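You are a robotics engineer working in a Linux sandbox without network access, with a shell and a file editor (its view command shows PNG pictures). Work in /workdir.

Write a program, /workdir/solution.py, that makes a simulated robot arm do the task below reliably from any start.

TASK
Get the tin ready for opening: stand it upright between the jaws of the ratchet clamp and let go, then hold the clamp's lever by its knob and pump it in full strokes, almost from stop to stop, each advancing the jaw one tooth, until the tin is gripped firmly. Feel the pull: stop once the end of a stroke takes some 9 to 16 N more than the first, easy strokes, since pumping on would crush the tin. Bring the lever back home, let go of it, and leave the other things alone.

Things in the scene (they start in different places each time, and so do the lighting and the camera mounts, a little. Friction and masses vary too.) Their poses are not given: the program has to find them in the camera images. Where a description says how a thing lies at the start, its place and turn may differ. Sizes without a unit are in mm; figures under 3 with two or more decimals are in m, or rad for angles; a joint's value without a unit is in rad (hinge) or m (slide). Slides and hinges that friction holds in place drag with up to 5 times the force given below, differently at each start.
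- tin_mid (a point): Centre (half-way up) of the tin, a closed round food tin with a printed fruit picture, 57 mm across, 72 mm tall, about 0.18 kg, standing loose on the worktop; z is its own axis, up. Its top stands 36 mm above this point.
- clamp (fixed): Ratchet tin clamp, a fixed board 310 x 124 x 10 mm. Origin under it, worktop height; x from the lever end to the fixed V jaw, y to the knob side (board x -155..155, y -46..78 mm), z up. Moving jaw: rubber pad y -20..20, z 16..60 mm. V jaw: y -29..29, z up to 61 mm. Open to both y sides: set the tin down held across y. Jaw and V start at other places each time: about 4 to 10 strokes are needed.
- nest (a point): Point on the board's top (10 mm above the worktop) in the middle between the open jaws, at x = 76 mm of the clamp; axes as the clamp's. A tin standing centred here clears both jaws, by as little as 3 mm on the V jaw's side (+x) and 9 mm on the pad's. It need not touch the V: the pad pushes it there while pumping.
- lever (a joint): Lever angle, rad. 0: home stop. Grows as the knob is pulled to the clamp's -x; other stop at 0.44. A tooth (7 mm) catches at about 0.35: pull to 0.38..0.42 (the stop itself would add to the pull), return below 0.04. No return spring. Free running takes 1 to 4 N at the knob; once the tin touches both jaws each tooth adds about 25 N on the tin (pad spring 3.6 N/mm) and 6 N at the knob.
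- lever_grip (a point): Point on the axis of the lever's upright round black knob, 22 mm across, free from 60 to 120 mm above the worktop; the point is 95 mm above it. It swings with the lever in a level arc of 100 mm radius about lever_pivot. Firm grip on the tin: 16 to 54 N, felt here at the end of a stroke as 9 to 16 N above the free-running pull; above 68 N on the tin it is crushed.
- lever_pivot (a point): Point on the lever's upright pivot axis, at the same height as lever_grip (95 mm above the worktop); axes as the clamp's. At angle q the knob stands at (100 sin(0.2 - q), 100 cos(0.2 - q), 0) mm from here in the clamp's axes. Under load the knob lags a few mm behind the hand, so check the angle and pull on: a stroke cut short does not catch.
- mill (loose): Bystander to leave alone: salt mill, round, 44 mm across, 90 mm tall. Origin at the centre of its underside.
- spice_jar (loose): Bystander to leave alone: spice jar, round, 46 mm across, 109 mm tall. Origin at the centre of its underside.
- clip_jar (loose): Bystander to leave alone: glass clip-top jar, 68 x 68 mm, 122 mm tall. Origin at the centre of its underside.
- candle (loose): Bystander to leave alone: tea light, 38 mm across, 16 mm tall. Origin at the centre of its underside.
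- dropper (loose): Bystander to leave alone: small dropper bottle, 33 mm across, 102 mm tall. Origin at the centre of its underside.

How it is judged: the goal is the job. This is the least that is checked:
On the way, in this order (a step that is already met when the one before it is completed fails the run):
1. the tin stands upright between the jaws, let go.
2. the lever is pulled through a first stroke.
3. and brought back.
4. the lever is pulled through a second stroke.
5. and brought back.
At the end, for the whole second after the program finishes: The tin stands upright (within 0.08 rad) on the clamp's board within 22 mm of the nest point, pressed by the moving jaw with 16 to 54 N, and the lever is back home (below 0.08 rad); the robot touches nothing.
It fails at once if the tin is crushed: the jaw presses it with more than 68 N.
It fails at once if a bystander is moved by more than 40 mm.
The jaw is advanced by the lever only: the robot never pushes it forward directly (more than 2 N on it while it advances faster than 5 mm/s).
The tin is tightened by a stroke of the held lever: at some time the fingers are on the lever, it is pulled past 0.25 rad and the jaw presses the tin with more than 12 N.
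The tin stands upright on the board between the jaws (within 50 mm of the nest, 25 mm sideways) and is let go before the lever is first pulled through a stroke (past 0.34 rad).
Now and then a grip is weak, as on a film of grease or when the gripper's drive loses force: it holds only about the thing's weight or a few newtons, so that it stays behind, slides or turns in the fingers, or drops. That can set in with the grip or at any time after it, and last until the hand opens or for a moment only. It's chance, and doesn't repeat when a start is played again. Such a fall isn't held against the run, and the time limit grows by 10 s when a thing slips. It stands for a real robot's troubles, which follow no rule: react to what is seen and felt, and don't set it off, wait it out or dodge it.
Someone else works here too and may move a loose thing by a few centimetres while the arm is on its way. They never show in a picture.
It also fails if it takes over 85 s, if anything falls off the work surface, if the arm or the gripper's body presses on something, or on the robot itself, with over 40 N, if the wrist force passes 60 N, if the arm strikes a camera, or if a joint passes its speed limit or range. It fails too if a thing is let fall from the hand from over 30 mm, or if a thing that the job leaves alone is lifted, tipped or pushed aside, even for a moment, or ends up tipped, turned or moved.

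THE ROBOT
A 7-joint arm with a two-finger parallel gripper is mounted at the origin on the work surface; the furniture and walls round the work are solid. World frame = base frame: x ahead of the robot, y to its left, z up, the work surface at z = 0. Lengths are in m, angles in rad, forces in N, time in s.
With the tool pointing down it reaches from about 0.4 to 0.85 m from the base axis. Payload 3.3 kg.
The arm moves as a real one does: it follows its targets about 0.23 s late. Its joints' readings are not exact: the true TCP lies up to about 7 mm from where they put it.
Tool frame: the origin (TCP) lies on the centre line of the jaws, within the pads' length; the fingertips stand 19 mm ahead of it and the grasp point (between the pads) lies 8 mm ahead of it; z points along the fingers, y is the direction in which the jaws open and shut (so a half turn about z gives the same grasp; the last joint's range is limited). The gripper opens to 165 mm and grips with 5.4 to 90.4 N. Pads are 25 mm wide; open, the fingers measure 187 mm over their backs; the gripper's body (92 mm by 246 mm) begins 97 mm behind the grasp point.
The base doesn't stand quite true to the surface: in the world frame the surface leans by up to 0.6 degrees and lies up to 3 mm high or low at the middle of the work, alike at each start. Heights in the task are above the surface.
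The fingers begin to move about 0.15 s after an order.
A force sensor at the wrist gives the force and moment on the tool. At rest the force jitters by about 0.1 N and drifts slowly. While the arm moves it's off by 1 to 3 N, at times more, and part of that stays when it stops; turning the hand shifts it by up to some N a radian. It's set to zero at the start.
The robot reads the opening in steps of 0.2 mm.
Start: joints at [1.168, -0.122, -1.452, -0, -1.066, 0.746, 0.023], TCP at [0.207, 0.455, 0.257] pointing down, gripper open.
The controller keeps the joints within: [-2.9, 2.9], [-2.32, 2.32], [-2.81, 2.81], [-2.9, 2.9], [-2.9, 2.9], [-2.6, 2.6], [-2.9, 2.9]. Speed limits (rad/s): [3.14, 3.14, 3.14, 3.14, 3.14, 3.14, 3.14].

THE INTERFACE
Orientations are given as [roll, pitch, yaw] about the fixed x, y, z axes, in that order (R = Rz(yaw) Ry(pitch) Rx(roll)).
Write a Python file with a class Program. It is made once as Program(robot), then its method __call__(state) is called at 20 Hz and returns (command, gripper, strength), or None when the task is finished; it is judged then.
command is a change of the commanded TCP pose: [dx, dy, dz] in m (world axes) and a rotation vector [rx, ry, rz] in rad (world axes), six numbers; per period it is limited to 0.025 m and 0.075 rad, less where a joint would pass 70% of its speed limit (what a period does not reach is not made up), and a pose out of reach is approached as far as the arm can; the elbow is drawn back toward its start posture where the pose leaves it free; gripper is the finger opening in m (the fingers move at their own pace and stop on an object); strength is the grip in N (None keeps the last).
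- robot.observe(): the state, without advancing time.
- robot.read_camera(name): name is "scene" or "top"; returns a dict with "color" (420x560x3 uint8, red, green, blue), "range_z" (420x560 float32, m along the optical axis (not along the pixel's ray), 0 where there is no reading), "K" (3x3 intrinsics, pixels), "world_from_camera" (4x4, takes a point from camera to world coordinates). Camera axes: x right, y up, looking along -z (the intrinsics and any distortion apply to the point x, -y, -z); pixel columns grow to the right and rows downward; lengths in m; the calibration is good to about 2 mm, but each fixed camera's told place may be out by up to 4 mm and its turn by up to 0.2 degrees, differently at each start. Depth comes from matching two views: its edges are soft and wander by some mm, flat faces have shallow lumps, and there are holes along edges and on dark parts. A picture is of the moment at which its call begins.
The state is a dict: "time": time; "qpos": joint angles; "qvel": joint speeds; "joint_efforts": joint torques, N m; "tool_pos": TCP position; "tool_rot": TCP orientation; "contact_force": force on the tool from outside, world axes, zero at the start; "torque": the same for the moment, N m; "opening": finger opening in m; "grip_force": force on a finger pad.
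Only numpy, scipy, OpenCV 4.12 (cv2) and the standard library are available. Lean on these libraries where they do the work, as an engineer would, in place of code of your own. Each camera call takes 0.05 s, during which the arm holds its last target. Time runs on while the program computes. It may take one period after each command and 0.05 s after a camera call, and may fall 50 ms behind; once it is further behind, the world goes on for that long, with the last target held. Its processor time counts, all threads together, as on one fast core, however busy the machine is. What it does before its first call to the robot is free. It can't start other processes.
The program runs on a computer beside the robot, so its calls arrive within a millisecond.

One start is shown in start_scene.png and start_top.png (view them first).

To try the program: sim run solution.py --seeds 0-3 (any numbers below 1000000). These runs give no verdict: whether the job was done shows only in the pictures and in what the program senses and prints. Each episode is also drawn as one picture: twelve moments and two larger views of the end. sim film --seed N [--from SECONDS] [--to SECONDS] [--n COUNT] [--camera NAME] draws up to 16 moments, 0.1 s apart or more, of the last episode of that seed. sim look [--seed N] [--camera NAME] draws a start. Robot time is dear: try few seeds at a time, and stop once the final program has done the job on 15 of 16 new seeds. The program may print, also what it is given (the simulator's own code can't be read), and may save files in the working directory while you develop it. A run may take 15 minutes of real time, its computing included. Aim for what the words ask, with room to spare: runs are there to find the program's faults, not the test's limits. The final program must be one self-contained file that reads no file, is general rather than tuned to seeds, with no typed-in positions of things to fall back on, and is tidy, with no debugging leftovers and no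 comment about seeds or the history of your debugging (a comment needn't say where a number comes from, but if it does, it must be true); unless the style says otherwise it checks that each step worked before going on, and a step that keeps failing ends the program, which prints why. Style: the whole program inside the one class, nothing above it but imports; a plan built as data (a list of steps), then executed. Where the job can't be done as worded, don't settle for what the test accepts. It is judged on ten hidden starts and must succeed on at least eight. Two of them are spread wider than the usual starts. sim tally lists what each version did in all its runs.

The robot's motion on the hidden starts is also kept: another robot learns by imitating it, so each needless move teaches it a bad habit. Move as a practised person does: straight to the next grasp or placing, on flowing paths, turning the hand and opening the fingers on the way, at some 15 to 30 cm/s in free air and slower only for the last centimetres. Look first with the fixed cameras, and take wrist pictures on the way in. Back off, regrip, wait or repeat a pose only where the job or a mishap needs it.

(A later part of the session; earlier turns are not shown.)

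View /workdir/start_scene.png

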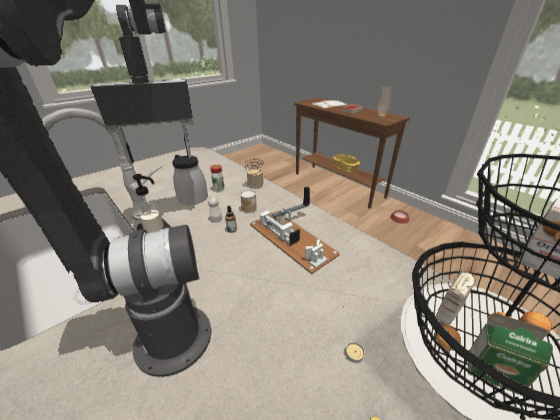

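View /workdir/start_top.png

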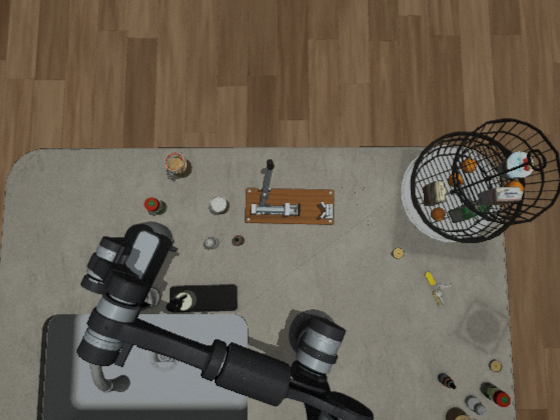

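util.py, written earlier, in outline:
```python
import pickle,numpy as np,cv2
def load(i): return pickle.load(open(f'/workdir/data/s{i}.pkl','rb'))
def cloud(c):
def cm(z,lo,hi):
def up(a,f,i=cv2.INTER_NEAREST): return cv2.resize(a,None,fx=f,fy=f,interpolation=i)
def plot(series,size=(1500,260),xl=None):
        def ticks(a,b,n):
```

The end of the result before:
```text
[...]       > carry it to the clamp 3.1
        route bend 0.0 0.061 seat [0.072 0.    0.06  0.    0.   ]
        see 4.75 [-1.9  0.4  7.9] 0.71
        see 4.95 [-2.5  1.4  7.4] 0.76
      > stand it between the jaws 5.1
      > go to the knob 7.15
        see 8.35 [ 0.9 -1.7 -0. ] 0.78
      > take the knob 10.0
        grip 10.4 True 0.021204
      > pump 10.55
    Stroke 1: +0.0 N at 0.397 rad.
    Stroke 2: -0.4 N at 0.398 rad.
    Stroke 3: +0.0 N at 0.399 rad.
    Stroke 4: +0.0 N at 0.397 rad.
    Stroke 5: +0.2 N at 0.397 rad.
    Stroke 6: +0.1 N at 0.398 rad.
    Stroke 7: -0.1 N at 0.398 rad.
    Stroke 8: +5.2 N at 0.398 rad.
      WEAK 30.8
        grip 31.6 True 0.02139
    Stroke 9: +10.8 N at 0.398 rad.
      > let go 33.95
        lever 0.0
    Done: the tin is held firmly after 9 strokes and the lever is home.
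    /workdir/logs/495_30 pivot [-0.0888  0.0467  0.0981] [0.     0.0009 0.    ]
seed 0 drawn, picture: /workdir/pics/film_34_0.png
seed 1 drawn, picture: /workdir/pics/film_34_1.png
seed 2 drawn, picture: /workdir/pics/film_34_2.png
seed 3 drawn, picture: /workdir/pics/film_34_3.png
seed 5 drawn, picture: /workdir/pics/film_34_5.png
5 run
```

```bash
cd /workdir; cat > v13.py <<'E'
from util import *
from scipy.spatial.transform import Rotation as R
D=pickle.load(open('logs/507_-80.pkl','rb'));W=D['frame']
for l in D['log']:
    if 5.8<l['time']<7.0 :print(f"{l['time']:.2f}",np.round(l['goal'][:3]*1e3,1),np.round(l['hand']*1e3,1),l['force'].round(1),(l['torque']@W[:3,:3]).round(2))
D=pickle.load(open('logs/498_19.pkl','rb'));W=D['frame']
for l in D['log'][::5]:
    if 8<l['time'] :
      e=(R.from_matrix(W[:3,:3]).inv()*R.from_euler('xyz',l['tool_rot'])).as_euler('xyz')
      print(f"{l['time']:.2f}",l['goal'].round(3),l['hand'].round(3),e.round(2),l['qpos'].round(1),abs(l['qvel']).max().round(1),l['force'].round())
E
python3 v13.py
```

View /workdir/pics/film_34_1.png

```text
5.83 [ 91.   -2.9 131. ] [ 70.4  -9.1 149.2] [ 1.2  1.4 -2. ] [ 0.04 -0.11  0.01]
5.88 [ 91.   -2.9 128. ] [ 78.2  -6.6 147.6] [3.2 1.3 0.4] [ 0.06 -0.22 -0.01]
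5.93 [ 91.   -2.9 125. ] [ 84.   -4.6 145.3] [ 1.2  1.6 -0.5] [ 0.06 -0.29 -0.02]
5.98 [ 91.   -2.9 122. ] [ 85.7  -3.5 142.4] [-2.2  0.7 -1.1] [ 0.02  0.18 -0.  ]
6.03 [ 91.   -2.9 119. ] [ 86.9  -3.  139.3] [-0.2  0.4 -1.6] [ 0.02 -0.04  0.  ]
6.08 [ 91.   -2.9 116. ] [ 88.1  -2.6 136. ] [-0.6 -0.1 -2.2] [ 0.02 -0.06  0.  ]
6.13 [ 91.   -2.9 113. ] [ 89.1  -2.4 132.7] [ 0.7 -0.3 -1.9] [ 0.03 -0.07  0.01]
6.18 [ 91.   -2.9 110. ] [ 89.5  -2.3 129.4] [ 0.3 -0.1 -1.1] [ 0.03 -0.07 -0.  ]
6.23 [ 91.   -2.9 107. ] [ 89.7  -2.3 126.1] [ 0.9 -0.4 -1.8] [ 0.03 -0.08  0.01]
6.28 [ 91.   -2.9 104. ] [ 89.6  -2.4 122.9] [ 0.8 -0.8 -1.8] [ 0.04 -0.06  0.01]
6.33 [ 91.   -2.9 101. ] [ 89.5  -2.4 119.8] [ 1.  -0.4 -1.2] [ 0.01 -0.07  0.  ]
6.38 [91.  -2.9 98. ] [ 89.1  -2.5 116.7] [ 0.4  0.2 -2.1] [ 0.03 -0.06 -0.  ]
6.43 [ 91.   -2.9 113.5] [ 88.5  -2.5 113.8] [-1.9 -1.5  9.3] [0.05 0.1  0.  ]
6.48 [ 90.9  -2.7 117. ] [ 87.9  -2.5 113.2] [-2.4 -3.5 22.5] [-0.91  0.63  0.01]
6.58 [ 91.1  -2.2 131. ] [ 87.2  -2.4 112.7] [-2.8 -2.9 18.4] [-0.82  0.54  0.01]
6.63 [ 92.1  -1.7 139.7] [ 87.3  -2.4 112.9] [-0.7 -1.4  9.3] [-0.33  0.04  0.02]
6.68 [ 96.9   0.3 146. ] [ 87.7  -2.4 113.5] [ 0.2  0.9 -3.5] [ 0.04 -0.1  -0.  ]
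6.78 [ 98.7   1.1 135.9] [ 88.7  -3.6 121.5] [ 0.6 -0.2 -2.9] [-0.01 -0.04  0.  ]
6.83 [ 98.7   1.1 131.9] [ 89.5  -3.8 127.4] [-0.4  0.6 -1.4] [-0.01  0.05 -0.01]
6.88 [ 98.8   1.2 131. ] [ 91.   -2.7 132.7] [-0.7  0.   1.6] [-0.05 -0.01 -0.  ]
6.98 [ 98.8   1.2 125. ] [ 94.2   1.8 136.3] [-0.6  3.8 -0.7] [0.47 0.01 0.01]
8.20 [-0.476 -0.224  0.248 -0.574  0.   ] [-0.469 -0.221  0.252] [ 3.14  0.01 -0.57] [ 1.2 -0.1 -1.5 -0.  -1.1  0.7  0. ] 0.2 [-0. -2. -0.]
8.45 [-0.475 -0.224  0.248 -0.578  0.006] [-0.475 -0.223  0.251] [-3.14  0.   -0.57] [ 1.2 -0.1 -1.5 -0.  -1.1  0.7  0. ] 0.0 [ 0. -0. -0.]
9.08 [-0.45  -0.229  0.244 -0.685  0.184] [-0.474 -0.222  0.25 ] [-3.14  0.04 -0.59] [ 1.2 -0.2 -1.5 -0.  -1.1  0.7  0. ] 0.5 [-2.  1. -1.]
9.33 [-0.416 -0.236  0.238 -0.827  0.419] [-0.449 -0.227  0.249] [-3.13  0.18 -0.69] [ 1.2 -0.4 -1.7 -0.  -1.1  0.6  0.1] 1.1 [ 1. -1.  0.]
9.58 [-0.384 -0.242  0.221 -0.962  0.644] [-0.414 -0.235  0.244] [-3.12  0.4  -0.82] [ 1.3 -0.7 -1.9 -0.2 -1.1  0.4  0.4] 1.4 [ 1. -1.  3.]
9.83 [-0.366 -0.246  0.168 -1.039  0.772] [-0.378 -0.245  0.221] [-3.11  0.61 -0.94] [ 1.7 -1.  -2.2 -0.5 -1.2  0.4  0.8] 1.9 [ 1. -1.  0.]
10.08 [-0.364 -0.246  0.112 -1.047  0.785] [-0.365 -0.248  0.172] [-3.13  0.74 -1.02] [ 2.1 -1.2 -2.5 -0.7 -1.3  0.4  1.2] 1.0 [-1.  1. -1.]
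10.33 [-0.364 -0.246  0.07  -1.047  0.785] [-0.365 -0.247  0.12 ] [ 3.14  0.78 -1.05] [ 2.2 -1.3 -2.6 -0.8 -1.3  0.4  1.4] 0.5 [ 2. -1.  0.]
10.58 [-0.364 -0.246  0.042 -1.047  0.785] [-0.365 -0.246  0.079] [ 3.14  0.79 -1.05] [ 2.2 -1.3 -2.7 -0.8 -1.3  0.3  1.4] 0.3 [ 0.  0. -1.]
10.83 [-0.364 -0.246  0.029 -1.047  0.785] [-0.365 -0.246  0.049] [ 3.14  0.79 -1.05] [ 2.2 -1.2 -2.8 -0.8 -1.3  0.2  1.5] 0.3 [-1. -1. -1.]
11.08 [-0.364 -0.246  0.029 -1.047  0.785] [-0.365 -0.246  0.034] [-3.14  0.79 -1.05] [ 2.2 -1.2 -2.8 -0.8 -1.4  0.1  1.5] 0.2 [-0. -0. -1.]
11.33 [-0.364 -0.246  0.029 -1.047  0.785] [-0.364 -0.246  0.03 ] [-3.14  0.79 -1.04] [ 2.2 -1.2 -2.8 -0.8 -1.4  0.1  1.5] 0.2 [ 0. -1. -0.]
11.58 [-0.364 -0.246  0.046 -1.047  0.785] [-0.364 -0.245  0.031] [-3.14  0.79 -1.05] [ 2.2 -1.1 -2.8 -0.8 -1.4  0.1  1.6] 0.1 [ 0. -0. -3.]
11.83 [-0.364 -0.246  0.103 -1.047  0.785] [-0.364 -0.245  0.052] [-3.14  0.79 -1.04] [ 2.2 -1.1 -2.7 -0.8 -1.4  0.1  1.5] 0.3 [-0.  0. -5.]
12.08 [-0.348 -0.241  0.146 -0.948  0.637] [-0.364 -0.245  0.104] [-3.14  0.78 -1.04] [ 2.2 -1.1 -2.6 -0.8 -1.5  0.1  1.4] 0.9 [-1. -2. -2.]
12.33 [-0.322 -0.231  0.146 -0.785  0.392] [-0.344 -0.242  0.132] [-3.11  0.65 -0.96] [ 1.8 -1.1 -2.4 -0.6 -1.5  0.   1. ] 2.0 [ 1. -0. -1.]
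12.58 [-0.296 -0.222  0.146 -0.622  0.148] [-0.321 -0.24   0.134] [-3.08  0.49 -0.86] [ 1.4 -1.  -2.3 -0.3 -1.4 -0.   0.5] 2.2 [ 0. -1. -4.]
12.83 [-0.27  -0.213  0.146 -0.459 -0.097] [-0.301 -0.231  0.137] [-3.06  0.28 -0.71] [ 1.1 -0.7 -2.1 -0.1 -1.4  0.1  0. ] 1.4 [ 1. -1. -3.]
13.08 [-0.244 -0.203  0.146 -0.296 -0.342] [-0.279 -0.221  0.138] [-3.06  0.05 -0.55] [ 1.  -0.5 -1.9 -0.1 -1.4  0.3 -0.2] 0.9 [ 1. -0. -2.]
13.33 [-0.216 -0.193  0.146 -0.136 -0.582] [-0.255 -0.21   0.138] [-3.04 -0.19 -0.39] [ 1.  -0.3 -1.8 -0.2 -1.4  0.4 -0.4] 0.7 [ 1. -1. -0.]
13.58 [-0.173 -0.168  0.146 -0.024 -0.749] [-0.228 -0.198  0.136] [-3.03 -0.42 -0.23] [ 1.1 -0.2 -1.8 -0.3 -1.4  0.5 -0.5] 0.5 [-0. -2. -6.]
13.83 [-0.119 -0.133  0.146  0.    -0.785] [-0.189 -0.174  0.137] [-3.01 -0.58 -0.13] [ 1.1 -0.1 -1.8 -0.4 -1.4  0.6 -0.5] 0.4 [-0.  0. -3.]
14.08 [-0.066 -0.096  0.146  0.    -0.785] [-0.138 -0.14   0.138] [-3.01 -0.63 -0.1 ] [ 1.  -0.1 -1.8 -0.5 -1.3  0.5 -0.7] 0.5 [-1. -3. -2.]
14.33 [-0.013 -0.059  0.146  0.    -0.785] [-0.085 -0.103  0.138] [-3.01 -0.64 -0.09] [ 0.9 -0.1 -1.9 -0.5 -1.3  0.5 -0.8] 0.5 [-0.  0. -3.]
14.58 [ 0.041 -0.022  0.146  0.    -0.785] [-0.032 -0.066  0.139] [-3.01 -0.64 -0.09] [ 0.8 -0.1 -1.9 -0.6 -1.3  0.5 -0.9] 0.6 [ 1.  0. -2.]
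14.88 [ 0.069  0.003  0.131  0.    -0.785] [ 0.031 -0.027  0.137] [-3.01 -0.65 -0.1 ] [ 0.6 -0.1 -1.9 -0.6 -1.2  0.4 -1. ] 0.4 [ 2. -2. -1.]
15.18 [ 0.069  0.003  0.113  0.    -0.785] [ 0.054 -0.005  0.124] [-3.01 -0.64 -0.1 ] [ 0.5 -0.1 -1.8 -0.6 -1.1  0.4 -1. ] 0.1 [-0.  1. -1.]
15.43 [ 0.069  0.003  0.098  0.    -0.785] [ 0.057 -0.004  0.108] [-3.01 -0.64 -0.1 ] [ 0.5 -0.1 -1.9 -0.6 -1.1  0.4 -1. ] 0.1 [-0. -0. -3.]
15.68 [ 0.069  0.003  0.083  0.    -0.785] [ 0.056 -0.004  0.092] [-3.01 -0.64 -0.09] [ 0.5 -0.  -1.9 -0.6 -1.1  0.4 -1. ] 0.1 [-0.  0. -3.]
15.93 [ 0.069  0.003  0.068  0.    -0.785] [ 0.057 -0.004  0.077] [-3.01 -0.64 -0.1 ] [ 0.5 -0.  -1.9 -0.6 -1.1  0.4 -1. ] 0.1 [ 0. -0. -3.]
16.18 [ 0.069  0.003  0.061  0.    -0.785] [ 0.058 -0.005  0.063] [-3.01 -0.65 -0.1 ] [ 0.5 -0.  -1.9 -0.6 -1.1  0.4 -1. ] 0.1 [-2. -2.  7.]
16.43 [ 0.069  0.003  0.061  0.    -0.785] [ 0.061 -0.003  0.063] [-3.01 -0.65 -0.1 ] [ 0.5 -0.  -1.9 -0.6 -1.   0.4 -1. ] 0.0 [-5. -2. 20.]
16.68 [ 0.069  0.003  0.079  0.    -0.785] [ 0.058 -0.004  0.055] [-3.01 -0.65 -0.1 ] [ 0.5 -0.  -1.9 -0.6 -1.   0.4 -1. ] 0.0 [ 0. -0. -1.]
16.93 [ 0.067  0.005  0.136 -0.018 -0.777] [ 0.058 -0.006  0.072] [-3.02 -0.65 -0.09] [ 0.5 -0.  -1.9 -0.6 -1.   0.4 -1. ] 0.2 [-2. -0. -1.]
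17.18 [ 0.049  0.024  0.16  -0.238 -0.674] [ 0.055 -0.002  0.124] [-3.01 -0.63 -0.14] [ 0.5 -0.1 -1.8 -0.6 -1.1  0.5 -1. ] 0.7 [-2.  0. -1.]
17.43 [ 0.026  0.046  0.16  -0.496 -0.553] [0.039 0.013 0.151] [-3.02 -0.54 -0.33] [ 0.5  0.  -1.6 -0.5 -1.1  0.6 -1. ] 0.7 [ 0. -1. -1.]
17.68 [ 0.004  0.069  0.16  -0.754 -0.433] [0.017 0.035 0.154] [-3.03 -0.42 -0.57] [ 0.4  0.1 -1.5 -0.4 -1.1  0.7 -0.8] 0.7 [1. 2. 1.]
17.98 [-0.022  0.095  0.16  -1.063 -0.288] [-0.006  0.059  0.154] [-3.04 -0.29 -0.85] [ 0.3  0.2 -1.4 -0.2 -1.   0.7 -0.6] 0.9 [ 1.  1. -1.]
18.23 [-0.044  0.118  0.16  -1.321 -0.168] [-0.028  0.083  0.154] [-3.05 -0.16 -1.12] [ 0.2  0.2 -1.3 -0.1 -1.   0.7 -0.4] 1.0 [ 1.  2. -0.]
18.48 [-0.066  0.14   0.16  -1.578 -0.047] [-0.05   0.108  0.155] [-3.06 -0.04 -1.38] [ 0.2  0.2 -1.4 -0.1 -1.   0.7 -0.1] 1.1 [-1.  1.  1.]
18.73 [-0.075  0.149  0.133 -1.679  0.   ] [-0.07   0.128  0.153] [-3.07  0.07 -1.64] [ 0.3  0.1 -1.4 -0.1 -0.9  0.6  0.2] 1.0 [-0.  1. -1.]
18.98 [-0.075  0.149  0.106 -1.679  0.   ] [-0.082  0.138  0.131] [-3.08  0.12 -1.74] [ 0.3  0.1 -1.5 -0.1 -0.9  0.5  0.3] 0.2 [-0. -1.  1.]
19.23 [-0.075  0.149  0.095 -1.679  0.   ] [-0.084  0.141  0.104] [-3.08  0.14 -1.76] [ 0.3  0.1 -1.5 -0.1 -0.9  0.5  0.3] 0.1 [ 2. -0. -1.]
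19.48 [-0.075  0.149  0.095 -1.679  0.   ] [-0.084  0.141  0.091] [-3.08  0.14 -1.76] [ 0.3  0.1 -1.5 -0.1 -0.9  0.5  0.3] 0.0 [ 1.  0. -1.]
```

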